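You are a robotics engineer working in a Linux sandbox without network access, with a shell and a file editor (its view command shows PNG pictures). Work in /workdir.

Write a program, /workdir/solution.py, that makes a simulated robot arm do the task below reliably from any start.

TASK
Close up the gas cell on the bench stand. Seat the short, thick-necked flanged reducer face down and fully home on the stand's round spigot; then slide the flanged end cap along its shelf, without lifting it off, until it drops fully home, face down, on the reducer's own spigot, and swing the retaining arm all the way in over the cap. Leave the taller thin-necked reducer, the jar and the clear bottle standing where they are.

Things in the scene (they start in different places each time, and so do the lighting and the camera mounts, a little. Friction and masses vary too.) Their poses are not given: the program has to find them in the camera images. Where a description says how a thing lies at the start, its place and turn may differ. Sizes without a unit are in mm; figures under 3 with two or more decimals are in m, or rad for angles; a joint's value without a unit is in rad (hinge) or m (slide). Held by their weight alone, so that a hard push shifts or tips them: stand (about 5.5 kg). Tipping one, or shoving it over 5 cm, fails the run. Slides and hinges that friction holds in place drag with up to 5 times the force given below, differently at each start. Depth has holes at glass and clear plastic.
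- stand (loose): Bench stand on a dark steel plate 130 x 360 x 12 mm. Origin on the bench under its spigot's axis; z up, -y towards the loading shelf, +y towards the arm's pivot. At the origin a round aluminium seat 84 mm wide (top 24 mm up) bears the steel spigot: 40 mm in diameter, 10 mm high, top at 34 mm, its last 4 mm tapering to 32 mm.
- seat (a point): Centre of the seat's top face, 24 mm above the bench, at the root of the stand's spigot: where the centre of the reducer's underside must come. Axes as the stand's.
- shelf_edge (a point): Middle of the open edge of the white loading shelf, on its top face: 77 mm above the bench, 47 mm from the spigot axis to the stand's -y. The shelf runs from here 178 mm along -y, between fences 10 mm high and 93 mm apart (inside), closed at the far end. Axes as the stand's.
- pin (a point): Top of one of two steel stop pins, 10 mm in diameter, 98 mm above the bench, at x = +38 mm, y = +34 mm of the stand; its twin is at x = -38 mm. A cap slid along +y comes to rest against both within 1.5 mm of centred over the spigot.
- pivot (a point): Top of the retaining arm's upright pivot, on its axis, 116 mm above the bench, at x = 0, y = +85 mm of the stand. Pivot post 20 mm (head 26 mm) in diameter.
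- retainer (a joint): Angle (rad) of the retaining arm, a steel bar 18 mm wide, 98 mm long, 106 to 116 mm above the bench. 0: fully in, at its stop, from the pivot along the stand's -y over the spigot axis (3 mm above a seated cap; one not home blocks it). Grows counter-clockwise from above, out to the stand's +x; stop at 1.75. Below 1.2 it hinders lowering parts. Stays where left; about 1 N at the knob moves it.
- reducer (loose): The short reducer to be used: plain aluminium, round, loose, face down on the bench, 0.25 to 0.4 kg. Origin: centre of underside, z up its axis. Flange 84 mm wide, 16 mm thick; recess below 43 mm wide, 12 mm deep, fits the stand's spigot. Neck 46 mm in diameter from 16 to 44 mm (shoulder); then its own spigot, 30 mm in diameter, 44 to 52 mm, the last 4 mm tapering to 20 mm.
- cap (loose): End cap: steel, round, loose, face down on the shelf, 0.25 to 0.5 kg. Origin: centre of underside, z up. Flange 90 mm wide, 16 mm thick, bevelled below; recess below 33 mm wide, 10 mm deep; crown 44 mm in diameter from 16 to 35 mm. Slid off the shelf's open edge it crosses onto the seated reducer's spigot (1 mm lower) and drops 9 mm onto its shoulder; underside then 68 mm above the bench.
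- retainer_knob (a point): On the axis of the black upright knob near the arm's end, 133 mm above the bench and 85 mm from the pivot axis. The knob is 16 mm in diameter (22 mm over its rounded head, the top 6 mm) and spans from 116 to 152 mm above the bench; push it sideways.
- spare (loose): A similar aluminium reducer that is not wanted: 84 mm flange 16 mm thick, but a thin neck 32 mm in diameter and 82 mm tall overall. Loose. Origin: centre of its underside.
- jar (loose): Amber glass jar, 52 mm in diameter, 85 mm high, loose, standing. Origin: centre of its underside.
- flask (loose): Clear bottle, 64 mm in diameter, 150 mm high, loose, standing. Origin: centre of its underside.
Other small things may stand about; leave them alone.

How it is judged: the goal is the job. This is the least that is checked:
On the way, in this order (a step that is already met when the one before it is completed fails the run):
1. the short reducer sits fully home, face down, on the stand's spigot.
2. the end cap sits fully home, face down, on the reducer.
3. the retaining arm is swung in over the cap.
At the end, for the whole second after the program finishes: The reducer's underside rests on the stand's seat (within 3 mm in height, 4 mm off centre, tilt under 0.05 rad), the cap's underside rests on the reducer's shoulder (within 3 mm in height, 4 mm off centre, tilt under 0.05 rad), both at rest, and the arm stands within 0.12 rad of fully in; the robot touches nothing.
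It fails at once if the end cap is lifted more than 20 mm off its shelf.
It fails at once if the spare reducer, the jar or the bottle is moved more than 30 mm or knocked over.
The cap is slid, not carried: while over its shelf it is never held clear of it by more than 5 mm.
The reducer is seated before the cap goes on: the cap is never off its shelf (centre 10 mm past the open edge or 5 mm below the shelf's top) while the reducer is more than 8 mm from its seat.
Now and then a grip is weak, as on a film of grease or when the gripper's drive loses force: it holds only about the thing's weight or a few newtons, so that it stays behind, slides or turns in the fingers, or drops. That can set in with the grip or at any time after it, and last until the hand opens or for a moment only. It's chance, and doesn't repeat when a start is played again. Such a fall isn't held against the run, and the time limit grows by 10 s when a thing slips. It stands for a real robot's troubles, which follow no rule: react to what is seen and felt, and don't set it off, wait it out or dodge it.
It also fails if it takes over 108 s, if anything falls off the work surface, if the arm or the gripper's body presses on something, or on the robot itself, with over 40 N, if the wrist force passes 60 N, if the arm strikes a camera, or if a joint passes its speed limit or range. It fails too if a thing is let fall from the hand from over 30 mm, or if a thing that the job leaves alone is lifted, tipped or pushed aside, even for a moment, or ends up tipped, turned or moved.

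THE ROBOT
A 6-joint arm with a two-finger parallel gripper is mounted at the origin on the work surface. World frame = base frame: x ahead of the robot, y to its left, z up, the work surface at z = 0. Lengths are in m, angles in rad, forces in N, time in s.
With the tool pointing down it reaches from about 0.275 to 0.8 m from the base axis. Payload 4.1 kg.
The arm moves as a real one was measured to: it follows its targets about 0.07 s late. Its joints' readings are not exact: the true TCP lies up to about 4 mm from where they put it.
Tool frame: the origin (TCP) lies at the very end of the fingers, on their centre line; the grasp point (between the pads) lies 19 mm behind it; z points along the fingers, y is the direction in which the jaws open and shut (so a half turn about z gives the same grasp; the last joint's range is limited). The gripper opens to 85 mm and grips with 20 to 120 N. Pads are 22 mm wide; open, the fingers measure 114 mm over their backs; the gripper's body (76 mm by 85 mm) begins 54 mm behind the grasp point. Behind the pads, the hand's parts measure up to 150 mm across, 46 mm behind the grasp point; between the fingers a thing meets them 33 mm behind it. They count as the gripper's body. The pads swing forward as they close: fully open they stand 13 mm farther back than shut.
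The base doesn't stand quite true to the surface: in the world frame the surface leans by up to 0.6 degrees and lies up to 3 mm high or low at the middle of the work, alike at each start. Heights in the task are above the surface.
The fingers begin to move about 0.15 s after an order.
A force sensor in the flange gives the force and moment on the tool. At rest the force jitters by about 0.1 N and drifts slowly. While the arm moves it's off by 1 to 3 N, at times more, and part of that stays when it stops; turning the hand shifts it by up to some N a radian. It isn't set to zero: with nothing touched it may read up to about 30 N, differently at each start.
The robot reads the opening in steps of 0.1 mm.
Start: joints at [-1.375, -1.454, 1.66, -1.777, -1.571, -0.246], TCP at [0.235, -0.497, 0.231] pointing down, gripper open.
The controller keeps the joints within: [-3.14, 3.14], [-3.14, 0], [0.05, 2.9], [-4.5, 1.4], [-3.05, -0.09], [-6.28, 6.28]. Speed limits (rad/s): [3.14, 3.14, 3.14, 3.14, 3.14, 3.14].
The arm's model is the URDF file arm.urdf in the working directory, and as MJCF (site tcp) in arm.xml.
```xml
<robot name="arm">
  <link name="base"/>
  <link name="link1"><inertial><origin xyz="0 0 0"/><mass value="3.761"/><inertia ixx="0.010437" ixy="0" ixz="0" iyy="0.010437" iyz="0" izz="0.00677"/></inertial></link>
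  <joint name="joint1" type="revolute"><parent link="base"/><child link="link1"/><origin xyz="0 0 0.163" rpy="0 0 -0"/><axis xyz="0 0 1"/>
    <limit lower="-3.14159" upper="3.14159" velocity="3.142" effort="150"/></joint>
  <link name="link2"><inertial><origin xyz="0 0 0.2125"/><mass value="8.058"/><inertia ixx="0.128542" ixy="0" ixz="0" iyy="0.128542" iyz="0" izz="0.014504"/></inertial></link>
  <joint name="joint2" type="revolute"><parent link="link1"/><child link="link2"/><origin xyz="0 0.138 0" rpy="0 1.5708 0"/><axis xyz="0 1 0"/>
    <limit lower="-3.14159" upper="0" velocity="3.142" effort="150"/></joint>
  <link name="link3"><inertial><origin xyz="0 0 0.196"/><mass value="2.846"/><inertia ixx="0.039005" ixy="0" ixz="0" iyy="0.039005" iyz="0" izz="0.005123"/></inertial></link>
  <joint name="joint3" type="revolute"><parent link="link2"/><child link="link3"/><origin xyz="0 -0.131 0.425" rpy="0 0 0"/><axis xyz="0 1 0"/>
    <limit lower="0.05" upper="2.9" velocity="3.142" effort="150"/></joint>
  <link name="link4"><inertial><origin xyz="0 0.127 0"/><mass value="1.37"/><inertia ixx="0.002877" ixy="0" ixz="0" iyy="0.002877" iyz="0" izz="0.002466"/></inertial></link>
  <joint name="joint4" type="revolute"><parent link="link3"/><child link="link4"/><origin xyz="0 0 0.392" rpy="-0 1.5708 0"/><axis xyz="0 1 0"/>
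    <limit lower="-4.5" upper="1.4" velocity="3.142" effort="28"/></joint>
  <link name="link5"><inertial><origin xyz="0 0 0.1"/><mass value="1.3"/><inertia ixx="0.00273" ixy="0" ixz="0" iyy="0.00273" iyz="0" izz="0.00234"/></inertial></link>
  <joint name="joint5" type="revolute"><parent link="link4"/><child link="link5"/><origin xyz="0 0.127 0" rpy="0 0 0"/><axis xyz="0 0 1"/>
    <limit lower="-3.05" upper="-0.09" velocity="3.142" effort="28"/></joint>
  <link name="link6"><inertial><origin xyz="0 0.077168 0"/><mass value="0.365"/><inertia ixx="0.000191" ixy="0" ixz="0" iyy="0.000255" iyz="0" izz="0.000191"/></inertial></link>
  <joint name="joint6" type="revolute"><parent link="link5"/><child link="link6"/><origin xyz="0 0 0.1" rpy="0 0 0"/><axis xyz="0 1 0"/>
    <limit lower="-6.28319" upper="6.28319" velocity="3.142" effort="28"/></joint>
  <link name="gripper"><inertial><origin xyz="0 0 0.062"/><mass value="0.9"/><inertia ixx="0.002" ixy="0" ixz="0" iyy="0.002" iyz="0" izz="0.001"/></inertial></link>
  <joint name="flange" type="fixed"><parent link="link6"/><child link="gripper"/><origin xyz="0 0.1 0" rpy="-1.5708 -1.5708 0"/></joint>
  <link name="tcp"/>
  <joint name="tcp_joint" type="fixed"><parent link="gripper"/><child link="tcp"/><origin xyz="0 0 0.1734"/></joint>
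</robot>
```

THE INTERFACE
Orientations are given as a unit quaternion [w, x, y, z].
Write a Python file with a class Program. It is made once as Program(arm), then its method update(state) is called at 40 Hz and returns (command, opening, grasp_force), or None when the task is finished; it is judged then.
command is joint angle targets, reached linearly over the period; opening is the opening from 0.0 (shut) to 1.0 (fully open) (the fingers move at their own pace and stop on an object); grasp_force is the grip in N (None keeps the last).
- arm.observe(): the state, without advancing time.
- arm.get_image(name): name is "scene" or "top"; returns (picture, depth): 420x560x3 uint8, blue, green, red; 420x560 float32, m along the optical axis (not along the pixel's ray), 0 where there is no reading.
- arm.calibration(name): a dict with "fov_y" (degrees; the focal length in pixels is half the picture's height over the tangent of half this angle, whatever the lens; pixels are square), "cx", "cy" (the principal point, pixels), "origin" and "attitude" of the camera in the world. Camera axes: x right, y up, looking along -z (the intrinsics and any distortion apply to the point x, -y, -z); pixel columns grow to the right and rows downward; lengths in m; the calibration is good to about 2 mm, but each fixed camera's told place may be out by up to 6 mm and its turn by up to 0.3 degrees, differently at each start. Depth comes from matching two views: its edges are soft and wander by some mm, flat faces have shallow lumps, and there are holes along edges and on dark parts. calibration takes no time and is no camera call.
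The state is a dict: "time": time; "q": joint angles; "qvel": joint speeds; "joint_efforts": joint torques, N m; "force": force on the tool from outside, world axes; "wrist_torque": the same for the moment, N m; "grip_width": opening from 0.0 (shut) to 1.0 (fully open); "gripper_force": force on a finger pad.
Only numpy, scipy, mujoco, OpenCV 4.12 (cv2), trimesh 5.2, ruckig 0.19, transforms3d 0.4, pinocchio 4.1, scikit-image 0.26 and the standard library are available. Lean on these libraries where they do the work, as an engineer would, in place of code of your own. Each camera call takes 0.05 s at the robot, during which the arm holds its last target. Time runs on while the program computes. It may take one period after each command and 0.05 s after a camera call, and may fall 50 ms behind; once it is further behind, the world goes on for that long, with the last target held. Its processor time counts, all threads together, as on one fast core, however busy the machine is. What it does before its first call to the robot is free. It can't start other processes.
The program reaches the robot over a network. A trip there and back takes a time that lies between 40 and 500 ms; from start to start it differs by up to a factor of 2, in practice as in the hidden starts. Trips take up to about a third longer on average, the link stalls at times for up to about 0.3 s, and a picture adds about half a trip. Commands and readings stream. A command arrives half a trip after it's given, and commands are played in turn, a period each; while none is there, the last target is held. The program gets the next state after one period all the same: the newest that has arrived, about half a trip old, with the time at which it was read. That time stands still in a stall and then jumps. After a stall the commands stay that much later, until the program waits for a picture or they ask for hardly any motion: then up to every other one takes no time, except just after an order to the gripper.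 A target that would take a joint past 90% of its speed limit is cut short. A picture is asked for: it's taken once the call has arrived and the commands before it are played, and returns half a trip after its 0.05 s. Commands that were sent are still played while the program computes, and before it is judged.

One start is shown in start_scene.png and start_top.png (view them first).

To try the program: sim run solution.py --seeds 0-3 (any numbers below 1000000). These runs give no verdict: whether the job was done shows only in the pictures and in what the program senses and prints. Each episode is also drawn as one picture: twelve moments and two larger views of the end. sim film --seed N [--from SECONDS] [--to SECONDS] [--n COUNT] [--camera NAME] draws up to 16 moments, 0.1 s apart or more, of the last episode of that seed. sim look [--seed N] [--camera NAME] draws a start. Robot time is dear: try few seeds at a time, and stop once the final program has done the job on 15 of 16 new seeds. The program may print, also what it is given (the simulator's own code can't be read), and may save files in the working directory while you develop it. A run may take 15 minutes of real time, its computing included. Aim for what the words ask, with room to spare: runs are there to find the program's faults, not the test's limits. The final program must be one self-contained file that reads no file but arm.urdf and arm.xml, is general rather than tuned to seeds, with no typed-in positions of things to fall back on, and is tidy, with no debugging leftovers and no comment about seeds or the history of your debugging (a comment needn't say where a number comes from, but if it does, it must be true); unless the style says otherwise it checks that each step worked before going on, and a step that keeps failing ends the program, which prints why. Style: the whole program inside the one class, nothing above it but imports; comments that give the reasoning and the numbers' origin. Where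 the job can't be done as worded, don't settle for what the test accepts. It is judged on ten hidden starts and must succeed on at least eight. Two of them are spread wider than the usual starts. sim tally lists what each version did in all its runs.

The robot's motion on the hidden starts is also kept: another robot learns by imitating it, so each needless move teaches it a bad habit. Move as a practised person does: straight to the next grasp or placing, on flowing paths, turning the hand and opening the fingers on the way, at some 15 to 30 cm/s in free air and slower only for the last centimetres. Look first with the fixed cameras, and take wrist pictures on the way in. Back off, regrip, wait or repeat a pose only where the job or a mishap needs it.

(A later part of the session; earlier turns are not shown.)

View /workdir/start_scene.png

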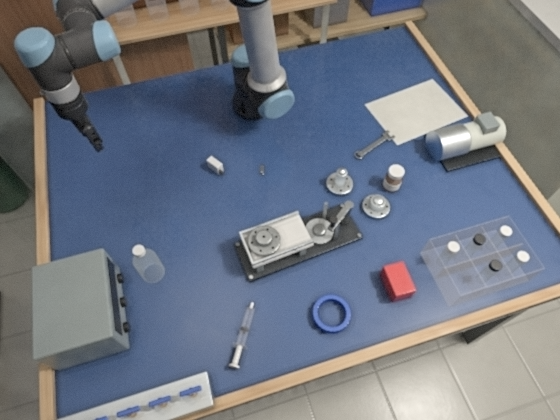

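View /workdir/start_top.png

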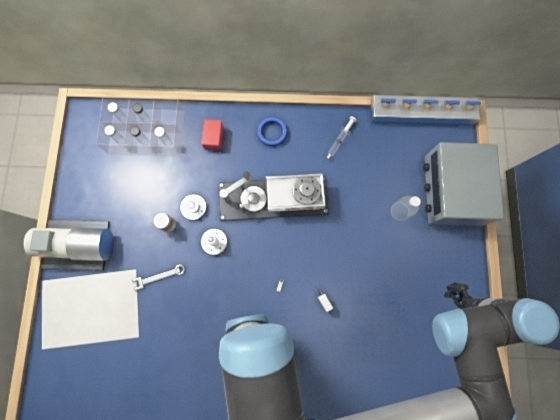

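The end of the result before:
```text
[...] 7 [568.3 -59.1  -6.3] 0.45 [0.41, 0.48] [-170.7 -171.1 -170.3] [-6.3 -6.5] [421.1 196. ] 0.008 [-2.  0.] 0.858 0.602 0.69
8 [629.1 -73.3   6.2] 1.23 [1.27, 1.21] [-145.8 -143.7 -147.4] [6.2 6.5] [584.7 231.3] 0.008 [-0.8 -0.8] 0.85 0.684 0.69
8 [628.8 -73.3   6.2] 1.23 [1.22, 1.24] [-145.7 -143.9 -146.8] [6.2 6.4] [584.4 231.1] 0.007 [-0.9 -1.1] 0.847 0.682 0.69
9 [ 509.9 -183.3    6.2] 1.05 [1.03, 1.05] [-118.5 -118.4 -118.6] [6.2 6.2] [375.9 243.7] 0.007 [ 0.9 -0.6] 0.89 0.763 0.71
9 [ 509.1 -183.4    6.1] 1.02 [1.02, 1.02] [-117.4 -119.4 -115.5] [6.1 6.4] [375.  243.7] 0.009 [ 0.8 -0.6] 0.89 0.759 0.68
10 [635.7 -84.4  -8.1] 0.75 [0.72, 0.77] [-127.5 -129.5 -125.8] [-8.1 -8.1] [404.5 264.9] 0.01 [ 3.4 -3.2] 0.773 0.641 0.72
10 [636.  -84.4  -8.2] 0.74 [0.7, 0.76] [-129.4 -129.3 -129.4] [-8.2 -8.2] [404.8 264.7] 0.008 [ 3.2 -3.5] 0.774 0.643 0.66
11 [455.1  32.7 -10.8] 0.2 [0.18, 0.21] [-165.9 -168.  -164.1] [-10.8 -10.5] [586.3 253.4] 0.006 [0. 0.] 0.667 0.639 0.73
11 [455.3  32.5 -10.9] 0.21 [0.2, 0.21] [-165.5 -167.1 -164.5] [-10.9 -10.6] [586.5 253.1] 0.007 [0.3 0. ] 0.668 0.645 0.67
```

```bash
cd /workdir; mkdir -p logs; cat > tail.py <<'E'


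import pickle, time
Base = Program
class Rec:
    def __init__(s, arm, p): s.arm, s.p = arm, p
    def get_image(s, n):
        r = s.arm.get_image(n); s.p.pics.append((n, len(s.p.log), r, s.arm.calibration(n), s.p.pose.copy())); return r
    def calibration(s, n): return s.arm.calibration(n)
    def observe(s): return s.arm.observe()
class Program(Base):
    def __init__(s, arm):
        s.log = []; s.pics = []
        super().__init__(Rec(arm, s))
    def update(s, st):
        r = super().update(st)
        g = s.script; names = []
        while g is not None and getattr(g, 'gi_frame', None):
            names.append(g.gi_code.co_name); g = g.gi_yieldfrom
        s.log.append((st, s.pose.copy(), s.gap, '/'.join(names[1:])))
        if r is None:
            n = int(s.arm.calibration('scene')['origin'][0] * 1e7) % 100000
            keep = {k: getattr(s, k, None) for k in ('stand', 'offset', 'cap', 'reducer', 'cameras', 'angle')}
            pickle.dump((s.log, s.pics, keep), open('/workdir/logs/%d.pkl' % n, 'wb')); print('LOG', n)
        return r
E
cat > run.sh <<'E'
cat solution.py tail.py > dev.py; sim run dev.py --seeds $1 > out.txt; cat out.txt
awk '/^seed [0-9]+:/{s=$2; sub(":","",s)} /LOG/{system("mv logs/"$2".pkl logs/s"s".pkl")}' out.txt
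E
cat > plot.py <<'E'
import sys,pickle,numpy as np,solution
np.set_printoptions(precision=1,suppress=True,linewidth=200)
log,pics,k=pickle.load(open(f'logs/s{sys.argv[1]}.pkl','rb')); p=solution.Program(None); p.__dict__.update(k)
a,b,n=float(sys.argv[2]),float(sys.argv[3]),int(sys.argv[4]); R=p.turn(p.stand[2]); F0=log[0][0]['force']
for i,(st,pose,gap,nm) in enumerate(log):
    if a<=st['time']<=b and i%n==0:
        m=p.tool_pose(st['q']); f=st['force']-F0
        g=lambda m:np.r_[(m[:2]-p.stand[:2]-p.offset[:2])@R,m[2]]*1e3
        print('%.2f %-14s'%(st['time'],nm),g(pose),g(m),'%.2f'%pose[3],'F',np.r_[f[:2]@R,f[2]],'gap %.0f %.1f gf %.0f'%(gap*1e3,st['grip_width']*85,st['gripper_force']))
E
bash run.sh 0; python3 plot.py 0 0 100 6
```

```text
seed 0: ran (21.15 s, 0.08 s of it while the program computed)
  peaks (forces smoothed over 0.04 s; joint_speed as a share of its limit): {'wrist_N': 48.87, 'joint_speed': 0.54}
  printed:
    hover [-3.4 -2.3] 0.47944152
    seat z 0.021923295887508822
    LOG 28247
seed 0 drawn, picture: /workdir/pics/film_15_0.png
1 run
0.00 pick/go        [-254.7 -408.8  233.8] [-254.8 -408.9  233.8] -1.13 F [0. 0. 0.] gap 85 85.0 gf 0
0.75 pick/go        [-249.5 -401.8  233.8] [-254.8 -408.9  233.8] -1.14 F [0.1 0.  0.3] gap 85 85.0 gf 0
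0.90 pick/go        [-230.9 -377.   233.2] [-254.3 -408.3  233.8] -1.20 F [-0.6 -0.9 -0. ] gap 10 85.0 gf 0
1.05 pick/go        [-206.9 -344.9  230. ] [-245.3 -396.2  233.6] -1.27 F [-1.  -0.9 -0.3] gap 10 85.0 gf 0
1.20 pick/go        [-181.9 -311.4  226. ] [-224.6 -368.6  232.5] -1.35 F [ 1.1  1.1 -0.9] gap 10 72.8 gf 0
1.35 pick/go        [-156.8 -277.9  222.1] [-200.  -335.7  228.9] -1.42 F [-0.4  0.5 -2.3] gap 10 51.4 gf 0
1.50 pick/go        [-131.8 -244.4  218.1] [-175.  -302.3  225. ] -1.50 F [ 2.7  3.6 -0.7] gap 10 28.1 gf 0
1.65 pick/go        [-106.8 -210.9  214.2] [-151.2 -270.6  221.3] -1.58 F [2.1 1.1 0.3] gap 10 10.1 gf 0
1.80 pick/go        [ -81.7 -177.4  210.2] [-126.2 -237.1  217.3] -1.65 F [ 1.  -0.6 -0.8] gap 10 9.9 gf 0
1.95 pick/go        [ -56.7 -143.9  206.2] [-101.2 -203.6  213.3] -1.73 F [ 4.1 -0.  -1.3] gap 10 9.9 gf 0
2.10 pick/go        [ -31.6 -110.5  202.3] [ -76.1 -170.1  209.4] -1.80 F [ 2.1 -1.2  0.5] gap 10 9.9 gf 0
2.25 pick/go        [ -6.6 -77.  198.3] [ -51.1 -136.6  205.4] -1.88 F [ 3.5 -1.5  1.1] gap 10 9.9 gf 0
2.40 pick/go        [ 18.4 -43.5 194.4] [ -26.1 -103.1  201.4] -1.95 F [ 3.5 -1.6 -1.6] gap 10 9.9 gf 0
2.55 pick/go        [ 42.7 -11.  190.1] [ -1.1 -69.6 197.5] -2.03 F [ 4.  -2.  -0.3] gap 10 9.9 gf 0
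2.70 pick/go        [ 61.2  13.7 177.6] [ 24.  -36.2 193.5] -2.08 F [ 3.8 -1.3 -1.9] gap 10 9.9 gf 0
2.85 pick/go        [ 69.2  24.5 152.4] [ 47.5  -4.8 188.5] -2.11 F [ 5.4 -3.5  1.1] gap 10 9.9 gf 0
3.00 pick/go        [ 70.2  26.  133.2] [ 64.   17.2 172.7] -2.11 F [ 5.  -3.9  0.9] gap 10 9.9 gf 0
3.15 pick/go        [ 72.4  31.6 127.1] [ 69.5  25.2 147.3] -2.11 F [ 5.3 -2.4 -1.2] gap 10 9.9 gf 0
3.30 pick/go        [ 77.4  41.9 127. ] [ 70.3  26.9 130.7] -2.04 F [ 4.4 -3.3 -1.5] gap 10 9.9 gf 0
3.45 pick/go        [ 84.   54.7 127.4] [ 73.1  33.4 126.8] -1.88 F [ 3.6 -4.8  0.8] gap 10 9.9 gf 1
3.60 pick/go        [ 85.8  55.1 135. ] [ 79.   44.5 127. ] -1.81 F [ 4.  -5.3 -2.7] gap 10 9.9 gf 1
3.75 pick/go        [ 84.2  56.6 161. ] [ 84.6  55.8 127.8] -1.81 F [ 3.  -1.6 -3.3] gap 74 9.9 gf 1
3.90 pick/go        [ 76.7  75.2 183.9] [ 85.4  54.5 139.2] -1.80 F [ 4.  -2.1 -2.9] gap 74 9.9 gf 0
4.05 pick/go        [ 63.3 108.2 189.9] [ 83.1  59.3 167. ] -1.79 F [ 4.1 -2.2 -0.1] gap 74 9.9 gf 0
4.20 pick/go        [ 47.6 146.9 190. ] [ 74.3  81.5 186.4] -1.78 F [ 4.9 -2.9  1.8] gap 74 25.7 gf 0
4.35 pick/go        [ 31.9 185.8 190. ] [ 60.  116.5 190.1] -1.77 F [ 4.1 -3.1 -2. ] gap 74 48.0 gf 0
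4.50 pick/go        [ 16.2 224.5 189.9] [ 44.2 155.5 190. ] -1.76 F [ 3.6 -1.8 -1.2] gap 74 69.8 gf 0
4.65 pick/go        [  2.7 257.8 184.3] [ 28.4 194.4 190. ] -1.75 F [ 4.4 -1.6 -1. ] gap 74 74.0 gf 0
4.80 pick/go        [ -5.1 277.  162. ] [ 13.  232.6 189.6] -1.74 F [ 2.7 -1.6 -0.7] gap 74 74.0 gf 0
4.94 pick/go        [ -6.7 280.9 131.8] [  1.2 262.1 181.9] -1.74 F [3.3 0.  1.5] gap 74 74.0 gf 0
5.10 pick/go        [ -6.7 280.9 101.8] [ -5.7 278.8 155.7] -1.74 F [ 1.1 -0.3 -0.9] gap 74 74.0 gf 0
5.25 pick/go        [ -6.7 280.9  71.8] [ -6.7 281.1 125.2] -1.74 F [ 3.4 -3.6  0.3] gap 74 74.0 gf 0
5.39 pick/go        [ -6.7 280.9  43.9] [ -6.7 281.   96.8] -1.74 F [ 3.  -0.3 -1. ] gap 74 74.0 gf 0
5.55 pick/go        [ -6.7 280.9  27.6] [ -6.7 281.   65.2] -1.74 F [3.  0.2 1.7] gap 74 74.0 gf 0
5.70 pick/go        [ -6.7 280.9  19.1] [ -6.9 280.9  39.3] -1.74 F [ 3.5 -1.6 -0.8] gap 74 74.0 gf 0
5.84 pick           [ -6.7 280.9  18. ] [ -6.8 280.9  25.6] -1.74 F [ 4.1 -1.1 -0.7] gap 0 74.0 gf 0
6.00 pick           [ -6.7 280.9  18. ] [ -6.8 280.9  18.3] -1.74 F [ 3.7 -0.5 -0.1] gap 0 74.0 gf 0
6.14 pick           [ -6.7 280.9  18. ] [ -6.7 280.9  17.9] -1.74 F [ 3.1 -0.5 -0.3] gap 0 74.0 gf 0
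6.30 pick           [ -6.7 280.9  18. ] [ -6.7 280.9  18. ] -1.74 F [ 3.2 -0.6 -0.4] gap 0 58.7 gf 0
6.45 seat/go        [ -6.7 280.9  18.7] [ -6.7 281.1  18.4] -1.74 F [-0.5 -0.9  6.6] gap 0 43.8 gf 60
6.59 seat/go        [ -6.7 280.9  35.2] [ -6.7 281.1  18.4] -1.74 F [-0.4 -0.9  6.8] gap 0 43.8 gf 60
6.75 seat/go        [ -6.7 280.9  67.5] [ -7.1 280.9  20.2] -1.74 F [ 2.9 -0.9 -4.5] gap 0 43.8 gf 61
6.90 seat/go        [ -6.7 280.9 100.5] [ -7.2 280.8  41.3] -1.74 F [ 2.6 -1.5 -1.1] gap 0 43.8 gf 61
7.05 seat/go        [ -6.7 280.8 133.5] [ -6.8 280.9  74.4] -1.74 F [ 3.1 -1.8 -2.2] gap 0 43.8 gf 61
7.20 seat/go        [ -6.5 274.5 164.7] [ -6.8 280.9 107.5] -1.74 F [ 2.8 -0.4 -3.2] gap 0 43.8 gf 61
7.34 seat/go        [ -5.7 250.9 184.3] [ -6.8 280.4 138.6] -1.74 F [ 4.7 -1.  -2.9] gap 0 43.8 gf 61
7.50 seat/go        [ -4.3 213.2 188. ] [ -6.4 270.7 170.2] -1.74 F [ 3.1  1.3 -1.5] gap 0 43.8 gf 61
7.65 seat/go        [ -2.9 171.3 188. ] [ -5.3 243.4 185.9] -1.74 F [ 2.5 -0.8 -2.2] gap 0 43.8 gf 61
7.80 seat/go        [ -1.4 129.3 188. ] [ -4.1 204.1 187.8] -1.74 F [ 3.3  0.1 -2.6] gap 0 43.8 gf 61
7.95 seat/go        [  0.   87.3 188. ] [ -2.7 162.  187.8] -1.74 F [ 2.  -0.3 -1.9] gap 0 43.8 gf 61
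8.10 seat/go        [  1.4  46.8 187. ] [ -1.2 120.  187.8] -1.74 F [ 3.5 -0.4 -2.4] gap 0 43.8 gf 61
8.25 seat/go        [  2.5  16.6 174.7] [  0.3  78.1 187.7] -1.74 F [ 3.6 -1.9 -2.9] gap 0 43.8 gf 61
8.40 seat/go        [  2.9   3.9 149.4] [  1.7  39.1 185.4] -1.74 F [ 2.9 -1.6 -0.6] gap 0 43.8 gf 61
8.55 seat/go        [  3.    2.8 131.8] [  2.8  12.3 169.4] -1.74 F [ 3.4 -2.3 -2.1] gap 0 43.8 gf 61
8.70 seat/go        [  3.    2.8 128. ] [  2.7   3.3 144.2] -1.74 F [ 3.1 -2.3 -2.7] gap 0 43.8 gf 61
9.45 seat/go        [  2.8   2.7 127.6] [  2.8   2.9 127.8] -1.74 F [ 2.8 -1.5 -2.6] gap 0 43.8 gf 61
9.62 seat/go        [  1.4   1.4 124.9] [  2.8   2.9 127.8] -1.74 F [ 2.8 -1.4 -2.3] gap 0 43.8 gf 61
9.78 seat/go        [  0.2   0.1 120.5] [  2.6   2.6 127.3] -1.74 F [ 2.9 -1.7 -2.3] gap 0 43.8 gf 61
9.93 seat/go        [ -0.    0.  114.7] [  1.2   1.3 124.4] -1.74 F [ 3.4 -1.2 -1.8] gap 0 43.8 gf 61
10.07 seat/go        [ -0.    0.  108.7] [  0.    0.2 120. ] -1.74 F [ 3.  -0.2 -2.6] gap 0 43.8 gf 61
10.22 seat/go        [ -0.    0.  102.7] [ -0.2   0.  114.1] -1.74 F [ 2.6 -1.2 -2.8] gap 0 43.8 gf 61
10.38 seat/go        [-0.   0.  96.7] [ -0.1   0.  108.1] -1.74 F [ 3.1 -1.1 -2.5] gap 0 43.8 gf 61
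10.52 seat/go        [-0.   0.  90.7] [ -0.2   0.1 102.5] -1.74 F [ 3.  -0.8 -2.8] gap 0 43.8 gf 61
10.68 seat/go        [-0.   0.  84.7] [-0.2  0.  96.1] -1.74 F [ 3.7 -1.4 -1.8] gap 0 43.8 gf 61
10.82 seat/go        [-0.   0.  78.7] [-0.2  0.1 90.5] -1.74 F [ 3.  -1.8 -2.1] gap 0 43.8 gf 61
10.97 seat/go        [-0.   0.  72.7] [-0.2  0.1 84.1] -1.74 F [ 3.7 -1.2 -3. ] gap 0 43.8 gf 61
11.12 seat/go        [-0.   0.  66.7] [-0.2  0.1 78.1] -1.74 F [ 2.6 -1.8 -2.9] gap 0 43.8 gf 61
11.28 seat/go        [-0.   0.  60.8] [-0.2  0.1 72.1] -1.74 F [ 1.8 -1.5 -2.8] gap 0 43.8 gf 61
11.42 seat/go        [-0.   0.  57.3] [-0.2  0.1 66.5] -1.74 F [ 3.3 -1.8 -3.6] gap 0 43.8 gf 61
11.57 seat/go        [-0.   0.  55.7] [-0.2  0.1 60.3] -1.74 F [ 3.5 -0.7 -2.8] gap 0 43.8 gf 61
11.72 seat/go        [-0.   0.  54.2] [-0.2  0.1 56.9] -1.74 F [ 3.9 -1.2 -2.3] gap 0 43.8 gf 61
11.88 seat/go        [-0.   0.  52.7] [-0.2  0.1 55.3] -1.74 F [ 3.6 -1.3 -3.1] gap 0 43.8 gf 61
12.03 seat/go        [-0.   0.  51.2] [-0.2  0.1 53.9] -1.74 F [ 3.8 -1.7 -3.4] gap 0 43.8 gf 61
12.17 seat/go        [-0.   0.  49.7] [-0.2  0.1 52.4] -1.74 F [ 3.6 -1.1 -3.3] gap 0 43.8 gf 61
12.32 seat/go        [-0.   0.  48.2] [-0.2  0.  50.9] -1.74 F [ 2.7 -0.2 -2.6] gap 0 43.8 gf 61
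12.47 seat/go        [-0.   0.  46.7] [-0.2  0.1 49.4] -1.74 F [ 2.9 -0.6 -2.2] gap 0 43.8 gf 61
12.62 seat/go        [-0.   0.  45.2] [-0.1  0.1 47.9] -1.74 F [ 3.6  0.2 -2.2] gap 0 43.8 gf 61
12.78 seat/go        [-0.   0.  43.7] [-0.1  0.2 46.4] -1.74 F [ 4.   1.  -2.1] gap 0 43.8 gf 61
12.93 seat/go        [-0.   0.  42.2] [-0.1  0.2 44.9] -1.74 F [ 4.3  0.  -1.7] gap 0 43.8 gf 61
13.07 seat/go        [-0.   0.  40.7] [-0.   0.2 43.5] -1.74 F [ 4.9  0.6 -1.3] gap 0 43.8 gf 61
13.22 seat           [-0.   0.  39.9] [ 0.   0.4 42.5] -1.74 F [-5.9  4.2 17.7] gap 66 43.8 gf 63
13.38 seat           [-0.   0.  39.9] [ 0.2  0.3 42.2] -1.74 F [-16.7   6.5  41.1] gap 66 43.8 gf 65
13.53 seat           [-0.   0.  39.9] [ 0.6  0.2 42.1] -1.74 F [-17.7   6.7  43.7] gap 66 43.8 gf 65
13.68 slide/go       [-0.   0.  40.6] [ 0.   0.  40.1] -1.74 F [ 3.3 -1.7 -0.2] gap 66 62.9 gf 0
13.82 slide/go       [-0.   0.  57.1] [-0.  -0.  39.9] -1.74 F [ 3.6 -1.7 -0.2] gap 66 66.0 gf 0
13.97 slide/go       [-0.  -0.  89.4] [-0.1  0.  40.8] -1.74 F [ 2.3 -1.5 -0.4] gap 66 66.0 gf 0
14.12 slide/go       [ -0.   -4.1 121.5] [-0.3  0.1 58.5] -1.74 F [ 3.2 -0.2 -1.5] gap 10 66.0 gf 0
14.28 slide/go       [ -0.  -24.5 144.1] [ 0.  -0.1 91.1] -1.74 F [ 3.4 -1.8 -1. ] gap 10 66.0 gf 0
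14.43 slide/go       [ -0.  -60.3 149.9] [  0.1  -5.  123. ] -1.74 F [ 2.3 -0.2 -0.7] gap 10 66.0 gf 0
14.57 slide/go       [  -0. -102.  150.] [  0.3 -24.6 144.1] -1.74 F [ 3.5 -0.7  1. ] gap 10 55.4 gf 0
14.72 slide/go       [   0.  -143.7  149.8] [  0.2 -62.4 150.1] -1.74 F [ 3.3 -2.   0.3] gap 10 31.7 gf 0
14.88 slide/go       [   0.  -178.7  143.2] [   0.1 -104.2  150.1] -1.74 F [ 3.9 -2.1 -1.7] gap 10 10.5 gf 0
15.03 slide/go       [   0.  -197.8  120.5] [   0.1 -145.7  149.7] -1.74 F [ 2.5 -1.8 -0.7] gap 10 9.9 gf 0
15.17 slide/go       [   0. -200.  102.] [   0.2 -178.6  143.1] -1.74 F [ 1.7 -0.7  1.3] gap 10 9.9 gf 0
15.32 slide/go       [   0. -194.   99.] [  -0.  -198.2  119.3] -1.74 F [ 1.8 -1.4 -1.1] gap 10 9.9 gf 0
15.47 slide/go       [  -0.  -183.5   99. ] [  -0.3 -199.7  101.5] -1.74 F [ 2.6 -1.9 -0.9] gap 10 9.9 gf 0
15.62 slide/go       [  -0.  -168.9   99. ] [  -0.1 -194.    98.8] -1.74 F [ 5.2 -1.4  0.5] gap 10 9.9 gf 0
15.78 slide/go       [  -0.  -153.9   99. ] [  -0. -183.   99.] -1.74 F [ 3.4 -3.4 -1.7] gap 10 9.9 gf 1
15.93 slide/go       [  -0.  -138.9   99. ] [  -0.1 -168.4   99. ] -1.74 F [ 3.8 -2.5 -2.6] gap 10 9.9 gf 1
16.07 slide/go       [  -0.  -123.9   99. ] [  -0.1 -153.3   99. ] -1.74 F [ 4.  -3.6 -1.1] gap 10 9.9 gf 1
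16.23 slide/go       [  -0.  -108.9   99. ] [  -0.1 -138.3   99. ] -1.74 F [ 3.7 -3.6 -1.3] gap 10 9.9 gf 1
16.38 slide/go       [ -0.  -93.9  99. ] [  -0.1 -123.3   99. ] -1.74 F [ 2.8 -4.3 -1.8] gap 10 9.9 gf 1
16.52 slide/go       [  0.  -78.9  99. ] [  -0.1 -108.3   98.9] -1.74 F [ 3.1 -3.3 -1.4] gap 10 9.9 gf 1
16.68 slide/go       [  0.  -63.9  99. ] [  0.  -97.4  99.1] -1.74 F [ 2.8 -4.8  0.3] gap 10 9.9 gf 2
16.82 slide/go       [ -0.  -52.5  99. ] [  0.2 -83.   99.4] -1.74 F [ 3.7 -7.6  6.9] gap 10 9.9 gf 4
17.36 swing/go       [ -0.  -53.9  99.7] [ -0.  -52.7  99. ] -1.74 F [ 2.9 -3.5 -1.1] gap 10 9.9 gf 1
17.51 swing/go       [ -0.  -57.9 112.7] [ -0.  -52.8  99.1] -1.74 F [ 3.2 -3.1 -1.5] gap 10 9.9 gf 1
17.66 go             [  0.4 -57.3 117.4] [ -0.2 -55.  101.2] -1.76 F [ 2.  -0.8 -1.9] gap 10 9.9 gf 0
17.81 go             [  3.7 -50.8 119.1] [  0.3 -58.3 116.4] -1.94 F [ 3.4 -1.3  1.9] gap 10 9.9 gf 0
17.96 go             [  8.1 -41.9 121.3] [  1.1 -56.1 117.8] -2.18 F [ 2.2 -0.8  0.9] gap 10 9.9 gf 0
18.11 go             [ 12.6 -33.  123.6] [  4.9 -48.4 119.7] -2.42 F [ 3.8 -2.5 -1. ] gap 10 9.9 gf 0
18.26 go             [ 17.  -24.1 125.9] [  9.3 -39.5 121.9] -2.66 F [ 5.1 -3.8 -0.5] gap 10 9.9 gf 0
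18.41 go             [ 21.4 -15.2 128.1] [ 13.5 -31.1 124.1] -2.90 F [ 4.9 -5.3  0.6] gap 10 9.9 gf 0
18.56 go             [ 25.8  -6.4 130.5] [ 18.  -22.2 126.3] -3.14 F [ 3.6 -7.   1.2] gap 10 9.9 gf 0
18.71 go             [ 28.7  -0.6 142.4] [ 22.4 -13.3 128.6] -3.30 F [ 5.5 -7.7 -0.1] gap 10 9.9 gf 0
18.86 go             [ 29.    0.  170.5] [ 26.6  -4.6 131.7] -3.31 F [ 5.2 -7.7 -1.5] gap 10 9.9 gf 0
19.01 go             [ 29.    0.  190.1] [ 28.6  -0.2 147.7] -3.31 F [  4.2 -10.4  -2.3] gap 10 9.9 gf 0
19.16                [ 29.   0. 192.] [ 29.1   0.  176.3] -3.31 F [  3.2 -10.1   0.9] gap 10 9.9 gf 0
```

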